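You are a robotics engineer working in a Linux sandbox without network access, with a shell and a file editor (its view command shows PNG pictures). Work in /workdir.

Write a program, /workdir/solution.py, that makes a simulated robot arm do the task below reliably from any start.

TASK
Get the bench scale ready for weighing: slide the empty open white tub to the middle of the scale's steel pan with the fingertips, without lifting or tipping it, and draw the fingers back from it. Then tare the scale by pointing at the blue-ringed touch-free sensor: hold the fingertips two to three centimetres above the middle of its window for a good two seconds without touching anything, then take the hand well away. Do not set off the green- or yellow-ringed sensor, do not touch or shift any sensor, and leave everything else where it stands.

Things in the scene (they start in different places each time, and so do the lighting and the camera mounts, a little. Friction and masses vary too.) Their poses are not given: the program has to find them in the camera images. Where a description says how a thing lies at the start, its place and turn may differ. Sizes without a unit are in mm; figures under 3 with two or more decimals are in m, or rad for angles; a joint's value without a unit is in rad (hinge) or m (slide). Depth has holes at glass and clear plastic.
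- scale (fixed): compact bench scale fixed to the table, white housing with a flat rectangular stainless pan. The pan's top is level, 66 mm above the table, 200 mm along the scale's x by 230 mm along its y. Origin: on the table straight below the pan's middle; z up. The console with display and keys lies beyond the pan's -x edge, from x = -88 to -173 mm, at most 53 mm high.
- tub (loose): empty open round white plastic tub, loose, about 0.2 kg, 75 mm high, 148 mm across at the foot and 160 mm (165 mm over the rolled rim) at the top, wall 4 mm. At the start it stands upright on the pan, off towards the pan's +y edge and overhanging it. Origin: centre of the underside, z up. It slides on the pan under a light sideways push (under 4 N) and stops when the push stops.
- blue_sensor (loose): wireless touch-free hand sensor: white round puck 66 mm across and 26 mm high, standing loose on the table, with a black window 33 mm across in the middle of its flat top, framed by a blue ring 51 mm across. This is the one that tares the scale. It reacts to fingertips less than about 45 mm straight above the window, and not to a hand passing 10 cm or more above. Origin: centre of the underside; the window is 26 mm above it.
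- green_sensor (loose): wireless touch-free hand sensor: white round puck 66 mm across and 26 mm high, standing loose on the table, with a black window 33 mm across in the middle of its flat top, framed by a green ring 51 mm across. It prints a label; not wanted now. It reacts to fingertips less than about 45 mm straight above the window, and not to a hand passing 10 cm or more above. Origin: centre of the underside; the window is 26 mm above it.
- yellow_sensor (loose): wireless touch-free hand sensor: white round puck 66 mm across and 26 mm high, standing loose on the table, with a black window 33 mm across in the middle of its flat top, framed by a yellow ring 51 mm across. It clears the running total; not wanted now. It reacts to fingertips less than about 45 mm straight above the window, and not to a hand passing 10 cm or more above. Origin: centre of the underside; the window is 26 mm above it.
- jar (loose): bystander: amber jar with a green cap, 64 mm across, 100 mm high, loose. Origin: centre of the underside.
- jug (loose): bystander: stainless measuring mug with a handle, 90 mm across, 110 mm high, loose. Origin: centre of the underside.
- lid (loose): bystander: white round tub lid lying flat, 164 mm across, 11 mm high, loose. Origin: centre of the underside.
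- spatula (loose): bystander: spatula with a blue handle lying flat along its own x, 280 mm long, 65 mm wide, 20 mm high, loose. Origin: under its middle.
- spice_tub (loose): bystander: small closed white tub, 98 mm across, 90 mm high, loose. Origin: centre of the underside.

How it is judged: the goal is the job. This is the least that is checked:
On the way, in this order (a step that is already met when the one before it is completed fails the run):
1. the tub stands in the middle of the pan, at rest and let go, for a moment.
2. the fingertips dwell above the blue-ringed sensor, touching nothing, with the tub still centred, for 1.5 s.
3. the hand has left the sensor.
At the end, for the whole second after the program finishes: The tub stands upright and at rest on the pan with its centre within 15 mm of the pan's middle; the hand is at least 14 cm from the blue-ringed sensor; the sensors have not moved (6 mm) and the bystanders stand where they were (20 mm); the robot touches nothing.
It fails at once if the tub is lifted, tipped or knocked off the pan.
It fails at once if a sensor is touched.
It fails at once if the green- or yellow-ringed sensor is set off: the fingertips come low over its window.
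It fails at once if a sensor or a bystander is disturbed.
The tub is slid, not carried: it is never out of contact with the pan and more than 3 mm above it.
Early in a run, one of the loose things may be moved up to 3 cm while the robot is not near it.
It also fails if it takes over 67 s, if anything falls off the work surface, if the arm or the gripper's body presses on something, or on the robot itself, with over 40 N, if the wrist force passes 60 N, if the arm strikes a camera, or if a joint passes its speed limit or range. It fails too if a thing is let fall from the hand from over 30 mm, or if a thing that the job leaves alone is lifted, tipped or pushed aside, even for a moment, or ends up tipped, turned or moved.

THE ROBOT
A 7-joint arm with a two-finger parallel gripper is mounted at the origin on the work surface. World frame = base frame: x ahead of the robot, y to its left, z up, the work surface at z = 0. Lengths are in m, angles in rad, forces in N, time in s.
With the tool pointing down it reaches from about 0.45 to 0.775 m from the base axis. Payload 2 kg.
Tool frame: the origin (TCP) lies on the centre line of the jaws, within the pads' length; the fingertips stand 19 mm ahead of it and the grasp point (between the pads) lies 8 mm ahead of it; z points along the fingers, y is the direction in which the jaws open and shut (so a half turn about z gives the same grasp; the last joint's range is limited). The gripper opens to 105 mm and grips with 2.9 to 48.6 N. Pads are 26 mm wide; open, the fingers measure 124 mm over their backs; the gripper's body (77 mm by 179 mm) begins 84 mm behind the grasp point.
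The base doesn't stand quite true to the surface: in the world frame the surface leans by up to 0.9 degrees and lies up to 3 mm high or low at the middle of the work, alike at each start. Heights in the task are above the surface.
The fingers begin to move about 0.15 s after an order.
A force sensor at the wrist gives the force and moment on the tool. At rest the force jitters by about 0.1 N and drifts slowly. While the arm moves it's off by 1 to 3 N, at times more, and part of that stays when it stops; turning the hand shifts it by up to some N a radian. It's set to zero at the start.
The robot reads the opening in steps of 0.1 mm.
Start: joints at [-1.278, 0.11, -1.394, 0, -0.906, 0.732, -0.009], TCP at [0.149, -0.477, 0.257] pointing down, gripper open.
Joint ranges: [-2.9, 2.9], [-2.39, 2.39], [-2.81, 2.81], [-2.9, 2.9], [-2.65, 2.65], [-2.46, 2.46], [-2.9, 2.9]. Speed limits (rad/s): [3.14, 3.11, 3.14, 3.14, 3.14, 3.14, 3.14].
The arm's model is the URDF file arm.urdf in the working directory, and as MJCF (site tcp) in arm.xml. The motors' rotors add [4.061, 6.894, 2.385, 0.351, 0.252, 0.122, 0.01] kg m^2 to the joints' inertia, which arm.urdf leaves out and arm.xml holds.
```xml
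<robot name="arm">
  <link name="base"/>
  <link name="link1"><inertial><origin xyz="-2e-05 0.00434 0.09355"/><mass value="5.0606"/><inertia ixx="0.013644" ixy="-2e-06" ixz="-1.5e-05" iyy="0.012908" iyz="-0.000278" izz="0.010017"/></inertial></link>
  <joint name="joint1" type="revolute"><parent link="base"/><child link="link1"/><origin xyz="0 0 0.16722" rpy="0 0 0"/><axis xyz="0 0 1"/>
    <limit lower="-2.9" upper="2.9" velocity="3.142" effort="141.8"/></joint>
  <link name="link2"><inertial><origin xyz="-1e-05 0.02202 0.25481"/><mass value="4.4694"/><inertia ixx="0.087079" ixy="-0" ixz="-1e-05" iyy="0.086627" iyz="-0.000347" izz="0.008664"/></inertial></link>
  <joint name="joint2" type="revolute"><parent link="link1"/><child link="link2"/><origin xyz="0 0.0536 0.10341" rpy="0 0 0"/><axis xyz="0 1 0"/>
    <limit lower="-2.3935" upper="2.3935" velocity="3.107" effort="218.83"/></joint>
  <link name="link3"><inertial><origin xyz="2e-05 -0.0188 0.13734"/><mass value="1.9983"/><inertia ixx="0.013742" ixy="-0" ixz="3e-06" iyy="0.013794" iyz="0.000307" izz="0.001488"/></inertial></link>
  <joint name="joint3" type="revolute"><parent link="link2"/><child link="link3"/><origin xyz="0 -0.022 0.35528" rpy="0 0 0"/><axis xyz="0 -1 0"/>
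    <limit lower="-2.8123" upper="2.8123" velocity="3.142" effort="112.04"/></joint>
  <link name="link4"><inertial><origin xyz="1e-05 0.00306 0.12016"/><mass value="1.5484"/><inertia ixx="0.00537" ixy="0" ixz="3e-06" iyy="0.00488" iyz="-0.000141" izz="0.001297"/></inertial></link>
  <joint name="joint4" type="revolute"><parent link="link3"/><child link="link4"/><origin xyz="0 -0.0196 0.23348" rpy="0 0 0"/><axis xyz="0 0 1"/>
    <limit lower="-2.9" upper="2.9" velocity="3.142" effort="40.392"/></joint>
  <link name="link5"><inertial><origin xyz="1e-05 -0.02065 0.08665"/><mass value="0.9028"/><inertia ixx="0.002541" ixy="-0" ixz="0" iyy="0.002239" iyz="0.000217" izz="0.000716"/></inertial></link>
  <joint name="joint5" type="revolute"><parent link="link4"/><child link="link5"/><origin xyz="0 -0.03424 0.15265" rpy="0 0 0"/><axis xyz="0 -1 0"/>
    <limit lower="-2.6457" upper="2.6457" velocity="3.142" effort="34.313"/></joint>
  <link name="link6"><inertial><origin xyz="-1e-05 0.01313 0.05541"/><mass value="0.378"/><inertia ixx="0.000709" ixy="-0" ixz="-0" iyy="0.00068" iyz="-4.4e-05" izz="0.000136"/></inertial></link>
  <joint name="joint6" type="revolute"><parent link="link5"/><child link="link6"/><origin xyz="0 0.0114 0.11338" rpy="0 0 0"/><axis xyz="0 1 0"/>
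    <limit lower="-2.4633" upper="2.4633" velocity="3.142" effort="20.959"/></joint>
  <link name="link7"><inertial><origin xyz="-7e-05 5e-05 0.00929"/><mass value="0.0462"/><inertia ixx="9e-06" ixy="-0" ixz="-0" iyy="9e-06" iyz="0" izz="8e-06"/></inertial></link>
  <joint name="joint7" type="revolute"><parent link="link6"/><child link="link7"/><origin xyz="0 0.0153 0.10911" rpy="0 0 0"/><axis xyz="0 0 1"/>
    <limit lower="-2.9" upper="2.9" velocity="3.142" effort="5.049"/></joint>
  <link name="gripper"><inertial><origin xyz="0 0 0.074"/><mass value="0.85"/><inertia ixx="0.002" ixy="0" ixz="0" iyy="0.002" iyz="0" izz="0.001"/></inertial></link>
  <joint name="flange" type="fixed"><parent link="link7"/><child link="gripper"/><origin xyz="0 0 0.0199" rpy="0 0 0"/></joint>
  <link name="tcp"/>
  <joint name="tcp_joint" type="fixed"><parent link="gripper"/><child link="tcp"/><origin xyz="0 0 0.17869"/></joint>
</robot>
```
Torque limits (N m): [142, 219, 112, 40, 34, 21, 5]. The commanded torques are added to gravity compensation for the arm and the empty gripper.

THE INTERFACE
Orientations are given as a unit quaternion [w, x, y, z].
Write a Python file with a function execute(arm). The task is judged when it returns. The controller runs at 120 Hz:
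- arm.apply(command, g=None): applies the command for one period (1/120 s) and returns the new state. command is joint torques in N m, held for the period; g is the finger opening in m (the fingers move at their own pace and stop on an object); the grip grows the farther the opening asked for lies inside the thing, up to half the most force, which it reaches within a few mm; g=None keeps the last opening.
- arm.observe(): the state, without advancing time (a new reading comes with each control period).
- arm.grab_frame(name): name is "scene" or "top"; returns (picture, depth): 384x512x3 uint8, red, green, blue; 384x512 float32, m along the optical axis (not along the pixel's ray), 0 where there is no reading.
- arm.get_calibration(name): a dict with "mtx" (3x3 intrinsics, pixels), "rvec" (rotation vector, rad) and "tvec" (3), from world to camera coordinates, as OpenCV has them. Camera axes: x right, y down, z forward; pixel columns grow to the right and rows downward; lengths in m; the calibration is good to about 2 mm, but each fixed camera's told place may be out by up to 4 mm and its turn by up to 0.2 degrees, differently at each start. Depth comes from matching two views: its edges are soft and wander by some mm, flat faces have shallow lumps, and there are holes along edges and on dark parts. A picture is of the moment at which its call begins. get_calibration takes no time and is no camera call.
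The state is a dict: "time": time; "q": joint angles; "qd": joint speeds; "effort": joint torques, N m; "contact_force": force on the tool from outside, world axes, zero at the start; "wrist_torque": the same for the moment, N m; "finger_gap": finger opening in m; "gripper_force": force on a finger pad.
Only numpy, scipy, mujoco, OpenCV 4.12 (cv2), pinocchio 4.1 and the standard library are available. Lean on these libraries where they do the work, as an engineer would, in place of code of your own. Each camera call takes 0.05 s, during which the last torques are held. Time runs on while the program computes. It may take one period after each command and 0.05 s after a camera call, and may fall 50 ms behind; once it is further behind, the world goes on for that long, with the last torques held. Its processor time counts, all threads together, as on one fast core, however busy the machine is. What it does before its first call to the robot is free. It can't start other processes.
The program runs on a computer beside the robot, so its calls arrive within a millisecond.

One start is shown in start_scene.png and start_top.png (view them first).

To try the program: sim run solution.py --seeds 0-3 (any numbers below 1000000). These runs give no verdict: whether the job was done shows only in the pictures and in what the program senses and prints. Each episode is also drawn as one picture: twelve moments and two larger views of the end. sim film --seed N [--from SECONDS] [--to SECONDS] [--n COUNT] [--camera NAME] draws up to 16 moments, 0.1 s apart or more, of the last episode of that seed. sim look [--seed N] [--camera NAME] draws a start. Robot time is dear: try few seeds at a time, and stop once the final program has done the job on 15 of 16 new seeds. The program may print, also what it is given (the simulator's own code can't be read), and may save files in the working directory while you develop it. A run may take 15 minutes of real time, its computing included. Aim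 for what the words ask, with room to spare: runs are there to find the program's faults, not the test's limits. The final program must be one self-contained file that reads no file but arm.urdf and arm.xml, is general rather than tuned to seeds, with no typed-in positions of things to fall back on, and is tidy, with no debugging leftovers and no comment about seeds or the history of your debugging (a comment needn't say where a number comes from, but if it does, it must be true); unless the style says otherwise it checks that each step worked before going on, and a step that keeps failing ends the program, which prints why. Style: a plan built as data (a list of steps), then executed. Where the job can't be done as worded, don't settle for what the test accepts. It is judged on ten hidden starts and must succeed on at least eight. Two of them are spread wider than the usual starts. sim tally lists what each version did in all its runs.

View /workdir/start_scene.png

View /workdir/start_top.png

```bash
cd /workdir; ls -la; cat arm.xml; sim --help; nproc
```

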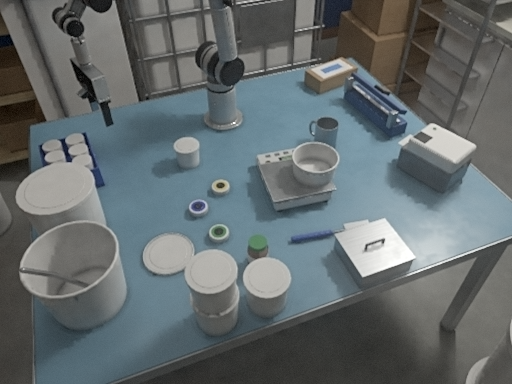

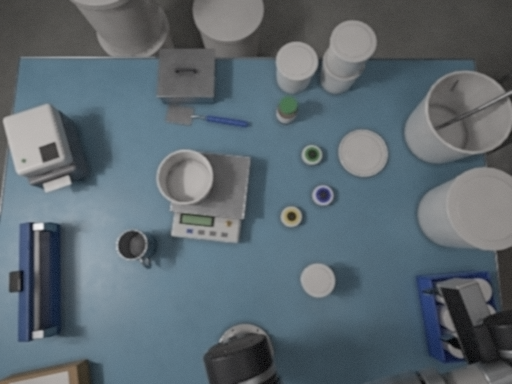

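```text
total 532
drwxr-xr-x  3 agent agent   4096 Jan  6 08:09 .
drwxr-xr-x 23 root  root    4096 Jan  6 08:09 ..
-rw-r--r--  1 agent agent   3462 Jan  1  1970 arm.urdf
-rw-r--r--  1 agent agent   2399 Jan  1  1970 arm.xml
drwxr-xr-x  2 agent agent   4096 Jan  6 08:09 pics
-rw-r--r--  1 agent agent 272926 Jan  1  1970 start_scene.png
-rw-r--r--  1 agent agent 247206 Jan  1  1970 start_top.png
<mujoco model="arm">
  <compiler angle="radian" eulerseq="XYZ"/>
  <worldbody>
    <body name="link1" pos="0 0 0.16722" euler="0 0 0">
      <joint name="joint1" axis="0 0 1" range="-2.9 2.9" armature="4.06"/>
      <inertial pos="-2e-05 0.00434 0.09355" mass="5.0606" fullinertia="0.013644 0.012908 0.010017 -2e-06 -1.5e-05 -0.000278"/>
      <body name="link2" pos="0 0.0536 0.10341" euler="0 0 0">
        <joint name="joint2" axis="0 1 0" range="-2.3935 2.3935" armature="6.89"/>
        <inertial pos="-1e-05 0.02202 0.25481" mass="4.4694" fullinertia="0.087079 0.086627 0.008664 -0 -1e-05 -0.000347"/>
        <body name="link3" pos="0 -0.022 0.35528" euler="0 0 0">
          <joint name="joint3" axis="0 -1 0" range="-2.8123 2.8123" armature="2.38"/>
          <inertial pos="2e-05 -0.0188 0.13734" mass="1.9983" fullinertia="0.013742 0.013794 0.001488 -0 3e-06 0.000307"/>
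          <body name="link4" pos="0 -0.0196 0.23348" euler="0 0 0">
            <joint name="joint4" axis="0 0 1" range="-2.9 2.9" armature="0.351"/>
            <inertial pos="1e-05 0.00306 0.12016" mass="1.5484" fullinertia="0.00537 0.00488 0.001297 0 3e-06 -0.000141"/>
            <body name="link5" pos="0 -0.03424 0.15265" euler="0 0 0">
              <joint name="joint5" axis="0 -1 0" range="-2.6457 2.6457" armature="0.252"/>
              <inertial pos="1e-05 -0.02065 0.08665" mass="0.9028" fullinertia="0.002541 0.002239 0.000716 -0 0 0.000217"/>
              <body name="link6" pos="0 0.0114 0.11338" euler="0 0 0">
                <joint name="joint6" axis="0 1 0" range="-2.4633 2.4633" armature="0.122"/>
                <inertial pos="-1e-05 0.01313 0.05541" mass="0.378" fullinertia="0.000709 0.00068 0.000136 -0 -0 -4.4e-05"/>
                <body name="link7" pos="0 0.0153 0.10911" euler="0 0 0">
                  <joint name="joint7" axis="0 0 1" range="-2.9 2.9" armature="0.00959"/>
                  <inertial pos="-7e-05 5e-05 0.00929" mass="0.0462" fullinertia="9e-06 9e-06 8e-06 -0 -0 0"/>
                  <body name="gripper" pos="0 0 0.0199" euler="0 0 0">
                    <inertial pos="0 0 0.074" mass="0.85" diaginertia="0.002 0.002 0.001"/>
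                    <site name="tcp" pos="0 0 0.17869"/>
                  </body>
                </body>
              </body>
            </body>
          </body>
        </body>
      </body>
    </body>
  </worldbody>
</mujoco>usage: sim [-h] {run,look,film,tally} ...

positional arguments:
  {run,look,film,tally}

options:
  -h, --help            show this help message and exit
4
```

```bash
cd /workdir; sim run --help; sim look --help; sim film --help; mkdir -p data; cat > grab.py <<'E'
import numpy as np, time, os, pickle
def execute(arm):
    d={}
    s=arm.observe(); print(s)
    for n in ("scene","top"):
        d[n]=[arm.grab_frame(n) for _ in range(3)]
        d[n+'_cal']=arm.get_calibration(n)
    print(d['top_cal'],d['scene_cal'])
    k=len(os.listdir('/workdir/data'))
    pickle.dump(d,open('/workdir/data/%d.pkl'%int(abs(d['top_cal']['tvec'].ravel()[0])*1e7),'wb'))
E
sim run grab.py --seeds 0-7; ls data pics
```

```text
usage: sim run [-h] [--seeds SEEDS] [--film] program

positional arguments:
  program

options:
  -h, --help     show this help message and exit
  --seeds SEEDS
  --film
usage: sim look [-h] [--seed SEED] [--camera CAMERA]

options:
  -h, --help       show this help message and exit
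  --seed SEED
  --camera CAMERA
usage: sim film [-h] [--seed SEED] [--from START] [--to STOP] [--n N]
                [--camera CAMERA]

options:
  -h, --help       show this help message and exit
  --seed SEED
  --from START
  --to STOP
  --n N
  --camera CAMERA
seed 0: ran (1.6 s)
  peaks (forces smoothed over 0.04 s; joint_speed as a share of its limit): {'wrist_N': 0.03, 'joint_speed': 0.0}
  printed:
    {'time': 0.0, 'q': array([-1.27791195e+00,  1.10655163e-01, -1.39452284e+00,  8.35189989e-05,
           -9.06100398e-01,  7.31660301e-01, -8.87193708e-03]), 'qd': array([-1.36451653e-03, -5.65674022e-04, -1.12352632e-03, -4.49320294e-05,
            6.40375377e-04,  2.09296991e-03,  2.04361033e-04]), 'effort': array([-1.09928333e-01, -2.12474384e+01,  1.75917353e+01, -5.60903604e-01,
            1.44627438e+00,  3.64757365e-03,  1.64588340e-02]), 'contact_force': array([0., 0., 0.]), 'wrist_torque': array([-0.00197721, -0.00127893, -0.00297403]), 'gripper_force': 0.0, 'finger_gap': 0.10514399999999999}
    {'mtx': array([[367.97493702,   0.        , 254.1329528 ],
           [  0.        , 367.97493702, 191.48700929],
           [  0.        ,   0.        ,   1.        ]]), 'rvec': array([ 2.11260764, -2.12372026,  0.22215383]), 'tvec': array([-0.04745535,  0.51363716,  1.1052399 ])} {'mtx': array([[436.35849212,   0.        , 256.79463798],
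           [  0.        , 436.35849212, 185.00667626],
           [  0.        ,   0.        ,   1.        ]]), 'rvec': array([ 2.01158168,  1.36770562, -0.56378336]), 'tvec': array([-0.15274667, -0.29273795,  1.90563474])}
seed 1: ran (1.6 s)
  peaks (forces smoothed over 0.04 s; joint_speed as a share of its limit): {'wrist_N': 0.03, 'joint_speed': 0.0}
  printed:
    {'time': 0.0, 'q': array([-1.27789387e+00,  1.10671728e-01, -1.39454805e+00,  6.55275265e-05,
           -9.06095293e-01,  7.31708110e-01, -8.90766319e-03]), 'qd': array([-1.16630242e-03, -6.22811549e-05,  1.46256170e-03,  1.12769292e-03,
            8.10523704e-04,  1.06408394e-03,  5.92698601e-04]), 'effort': array([-1.07540299e-01, -2.12296692e+01,  1.76002776e+01, -5.39751309e-01,
            1.46210299e+00,  1.04722075e-02,  1.61806155e-02]), 'contact_force': array([0., 0., 0.]), 'wrist_torque': array([ 0.0029348 , -0.0067147 ,  0.00198661]), 'gripper_force': 0.0, 'finger_gap': 0.10514399999999999}
    {'mtx': array([[367.97493702,   0.        , 254.1329528 ],
           [  0.        , 367.97493702, 191.48700929],
           [  0.        ,   0.        ,   1.        ]]), 'rvec': array([ 2.06607274, -2.15485014,  0.22332343]), 'tvec': array([-0.01601894,  0.51319363,  1.12642655])} {'mtx': array([[436.35849212,   0.        , 256.79463798],
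           [  0.        , 436.35849212, 185.00667626],
           [  0.        ,   0.        ,   1.        ]]), 'rvec': array([ 2.00564744,  1.33388551, -0.56156693]), 'tvec': array([-0.1714298 , -0.2848415 ,  1.89063446])}
seed 2: ran (1.6 s)
  peaks (forces smoothed over 0.04 s; joint_speed as a share of its limit): {'wrist_N': 0.03, 'joint_speed': 0.0}
  printed:
    {'time': 0.0, 'q': array([-1.27786954e+00,  1.10672346e-01, -1.39453642e+00,  8.18334757e-05,
           -9.06114958e-01,  7.31722611e-01, -8.89561744e-03]), 'qd': array([ 0.00083593,  0.00047854,  0.00081137, -0.00103312,  0.00064319,
            0.00037246,  0.0001737 ]), 'effort': array([-1.10248897e-01, -2.12459793e+01,  1.75737201e+01, -5.61097424e-01,
            1.45114245e+00,  4.85354680e-03, -2.76141048e-03]), 'contact_force': array([0., 0., 0.]), 'wrist_torque': array([ 0.00073912,  0.00385604, -0.00210014]), 'gripper_force': 0.0, 'finger_gap': 0.10514399999999999}
    {'mtx': array([[367.97493702,   0.        , 254.1329528 ],
           [  0.        , 367.97493702, 191.48700929],
           [  0.        ,   0.        ,   1.        ]]), 'rvec': array([ 2.14660313, -2.10861295,  0.25195084]), 'tvec': array([-0.05783812,  0.51505617,  1.12945068])} {'mtx': array([[436.35849212,   0.        , 256.79463798],
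           [  0.        , 436.35849212, 185.00667626],
           [  0.        ,   0.        ,   1.        ]]), 'rvec': array([ 2.02233667,  1.35935039, -0.58630101]), 'tvec': array([-0.1441275 , -0.30711983,  1.91166777])}
seed 3: ran (1.6 s)
  peaks (forces smoothed over 0.04 s; joint_speed as a share of its limit): {'wrist_N': 0.03, 'joint_speed': 0.0}
  printed:
    {'time': 0.0, 'q': array([-1.27788707e+00,  1.10669094e-01, -1.39455448e+00,  7.97794037e-05,
           -9.06070966e-01,  7.31698586e-01, -8.88991795e-03]), 'qd': array([ 1.28389363e-04,  7.46059113e-04, -2.68436621e-04, -7.17521158e-04,
           -1.35092407e-05, -7.89549324e-04, -3.06670352e-06]), 'effort': array([-9.22084847e-02, -2.12383912e+01,  1.75829972e+01, -5.77325233e-01,
            1.45068048e+00,  1.51672607e-02,  1.98891322e-02]), 'contact_force': array([0., 0., 0.]), 'wrist_torque': array([-0.00195324, -0.00271536, -0.00415225]), 'gripper_force': 0.0, 'finger_gap': 0.10514399999999999}
    {'mtx': array([[367.97493702,   0.        , 254.1329528 ],
           [  0.        , 367.97493702, 191.48700929],
           [  0.        ,   0.        ,   1.        ]]), 'rvec': array([ 2.15179969, -2.10322149,  0.18177477]), 'tvec': array([-0.03391821,  0.49514188,  1.14448591])} {'mtx': array([[436.35849212,   0.        , 256.79463798],
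           [  0.        , 436.35849212, 185.00667626],
           [  0.        ,   0.        ,   1.        ]]), 'rvec': array([ 2.01520724,  1.36194078, -0.57335015]), 'tvec': array([-0.14290611, -0.30951899,  1.91455718])}
seed 4: ran (1.6 s)
  peaks (forces smoothed over 0.04 s; joint_speed as a share of its limit): {'wrist_N': 0.03, 'joint_speed': 0.0}
  printed:
    {'time': 0.0, 'q': array([-1.27788961e+00,  1.10672489e-01, -1.39454153e+00,  9.42724346e-05,
           -9.06091522e-01,  7.31697354e-01, -8.92914123e-03]), 'qd': array([-4.00943470e-04, -6.06229636e-04, -6.23229190e-04,  2.74748456e-04,
            5.06358675e-04, -2.36327391e-04, -6.58117249e-06]), 'effort': array([-1.03872096e-01, -2.12603600e+01,  1.75765037e+01, -5.57838752e-01,
            1.44259704e+00,  2.82463921e-02, -7.06600709e-03]), 'contact_force': array([0., 0., 0.]), 'wrist_torque': array([ 0.00771246, -0.00553941,  0.0082823 ]), 'gripper_force': 0.0, 'finger_gap': 0.10514399999999999}
    {'mtx': array([[367.97493702,   0.        , 254.1329528 ],
           [  0.        , 367.97493702, 191.48700929],
           [  0.        ,   0.        ,   1.        ]]), 'rvec': array([ 2.20738357, -2.00680837,  0.22300077]), 'tvec': array([-0.08032232,  0.50961718,  1.13052023])} {'mtx': array([[436.35849212,   0.        , 256.79463798],
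           [  0.        , 436.35849212, 185.00667626],
           [  0.        ,   0.        ,   1.        ]]), 'rvec': array([ 2.00146447,  1.35226541, -0.58692636]), 'tvec': array([-0.16170503, -0.2676527 ,  1.91054307])}
seed 5: ran (1.6 s)
  peaks (forces smoothed over 0.04 s; joint_speed as a share of its limit): {'wrist_N': 0.03, 'joint_speed': 0.0}
  printed:
    {'time': 0.0, 'q': array([-1.27788571e+00,  1.10653323e-01, -1.39454623e+00,  5.22156770e-05,
           -9.06088089e-01,  7.31674643e-01, -8.93461568e-03]), 'qd': array([-6.73880063e-04, -1.20583918e-03,  4.11249192e-04, -6.60623562e-05,
            5.83969192e-04, -1.67437739e-03, -7.92470692e-04]), 'effort': array([-9.64605896e-02, -2.12646759e+01,  1.75927895e+01, -5.85504310e-01,
            1.43939053e+00,  4.40584407e-04,  2.37101929e-02]), 'contact_force': array([0., 0., 0.]), 'wrist_torque': array([-0.00065179,  0.00174464,  0.00279668]), 'gripper_force': 0.0, 'finger_gap': 0.10514399999999999}
    {'mtx': array([[367.97493702,   0.        , 254.1329528 ],
           [  0.        , 367.97493702, 191.48700929],
           [  0.        ,   0.        ,   1.        ]]), 'rvec': array([ 2.11378197, -2.14087104,  0.23477256]), 'tvec': array([-0.0401456 ,  0.50553695,  1.12190976])} {'mtx': array([[436.35849212,   0.        , 256.79463798],
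           [  0.        , 436.35849212, 185.00667626],
           [  0.        ,   0.        ,   1.        ]]), 'rvec': array([ 1.9981443 ,  1.37090104, -0.55630418]), 'tvec': array([-0.15001435, -0.29871293,  1.90449685])}
seed 6: ran (1.6 s)
  peaks (forces smoothed over 0.04 s; joint_speed as a share of its limit): {'wrist_N': 0.03, 'joint_speed': 0.0}
  printed:
    {'time': 0.0, 'q': array([-1.27791357e+00,  1.10650354e-01, -1.39454688e+00,  7.20251606e-05,
           -9.06120964e-01,  7.31719491e-01, -8.90334259e-03]), 'qd': array([ 8.03216979e-05, -7.12342409e-04, -4.33491930e-04,  3.75009913e-04,
            2.62375054e-04, -3.19141261e-04,  1.21784820e-04]), 'effort': array([-8.88029162e-02, -2.12305899e+01,  1.75924936e+01, -5.57715969e-01,
            1.43153876e+00,  1.39618234e-02,  3.77447728e-03]), 'contact_force': array([0., 0., 0.]), 'wrist_torque': array([0.00339305, 0.00123477, 0.00157372]), 'gripper_force': 0.0, 'finger_gap': 0.10514399999999999}
    {'mtx': array([[367.97493702,   0.        , 254.1329528 ],
           [  0.        , 367.97493702, 191.48700929],
           [  0.        ,   0.        ,   1.        ]]), 'rvec': array([ 2.14034208, -2.11386057,  0.20389632]), 'tvec': array([-0.05784876,  0.51814806,  1.12475746])} {'mtx': array([[436.35849212,   0.        , 256.79463798],
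           [  0.        , 436.35849212, 185.00667626],
           [  0.        ,   0.        ,   1.        ]]), 'rvec': array([ 2.01538244,  1.35033083, -0.56208996]), 'tvec': array([-0.16555308, -0.28871557,  1.90361665])}
seed 7: ran (1.6 s)
  peaks (forces smoothed over 0.04 s; joint_speed as a share of its limit): {'wrist_N': 0.03, 'joint_speed': 0.0}
  printed:
    {'time': 0.0, 'q': array([-1.27790695e+00,  1.10673105e-01, -1.39455073e+00,  4.52745153e-05,
           -9.06091376e-01,  7.31680496e-01, -8.90429267e-03]), 'qd': array([ 5.23232607e-05,  1.14681881e-04,  1.11141544e-03, -8.21766835e-04,
            4.85985077e-04,  5.65489183e-04, -5.14177005e-04]), 'effort': array([-7.34676115e-02, -2.12583006e+01,  1.75629406e+01, -5.41272407e-01,
            1.44129054e+00, -1.54561723e-02,  1.77648357e-02]), 'contact_force': array([0., 0., 0.]), 'wrist_torque': array([-0.00414181,  0.00277371,  0.00751414]), 'gripper_force': 0.0, 'finger_gap': 0.10514399999999999}
    {'mtx': array([[367.97493702,   0.        , 254.1329528 ],
           [  0.        , 367.97493702, 191.48700929],
           [  0.        ,   0.        ,   1.        ]]), 'rvec': array([ 2.22635772, -1.98434823,  0.22542558]), 'tvec': array([-0.08384107,  0.50295108,  1.1100186 ])} {'mtx': array([[436.35849212,   0.        , 256.79463798],
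           [  0.        , 436.35849212, 185.00667626],
           [  0.        ,   0.        ,   1.        ]]), 'rvec': array([ 2.03314199,  1.32218597, -0.58170824]), 'tvec': array([-0.15506956, -0.29458613,  1.8833194 ])}
8 run
data:
160189.pkl
339182.pkl
401455.pkl
474553.pkl
578381.pkl
578487.pkl
803223.pkl
838410.pkl

pics:
```

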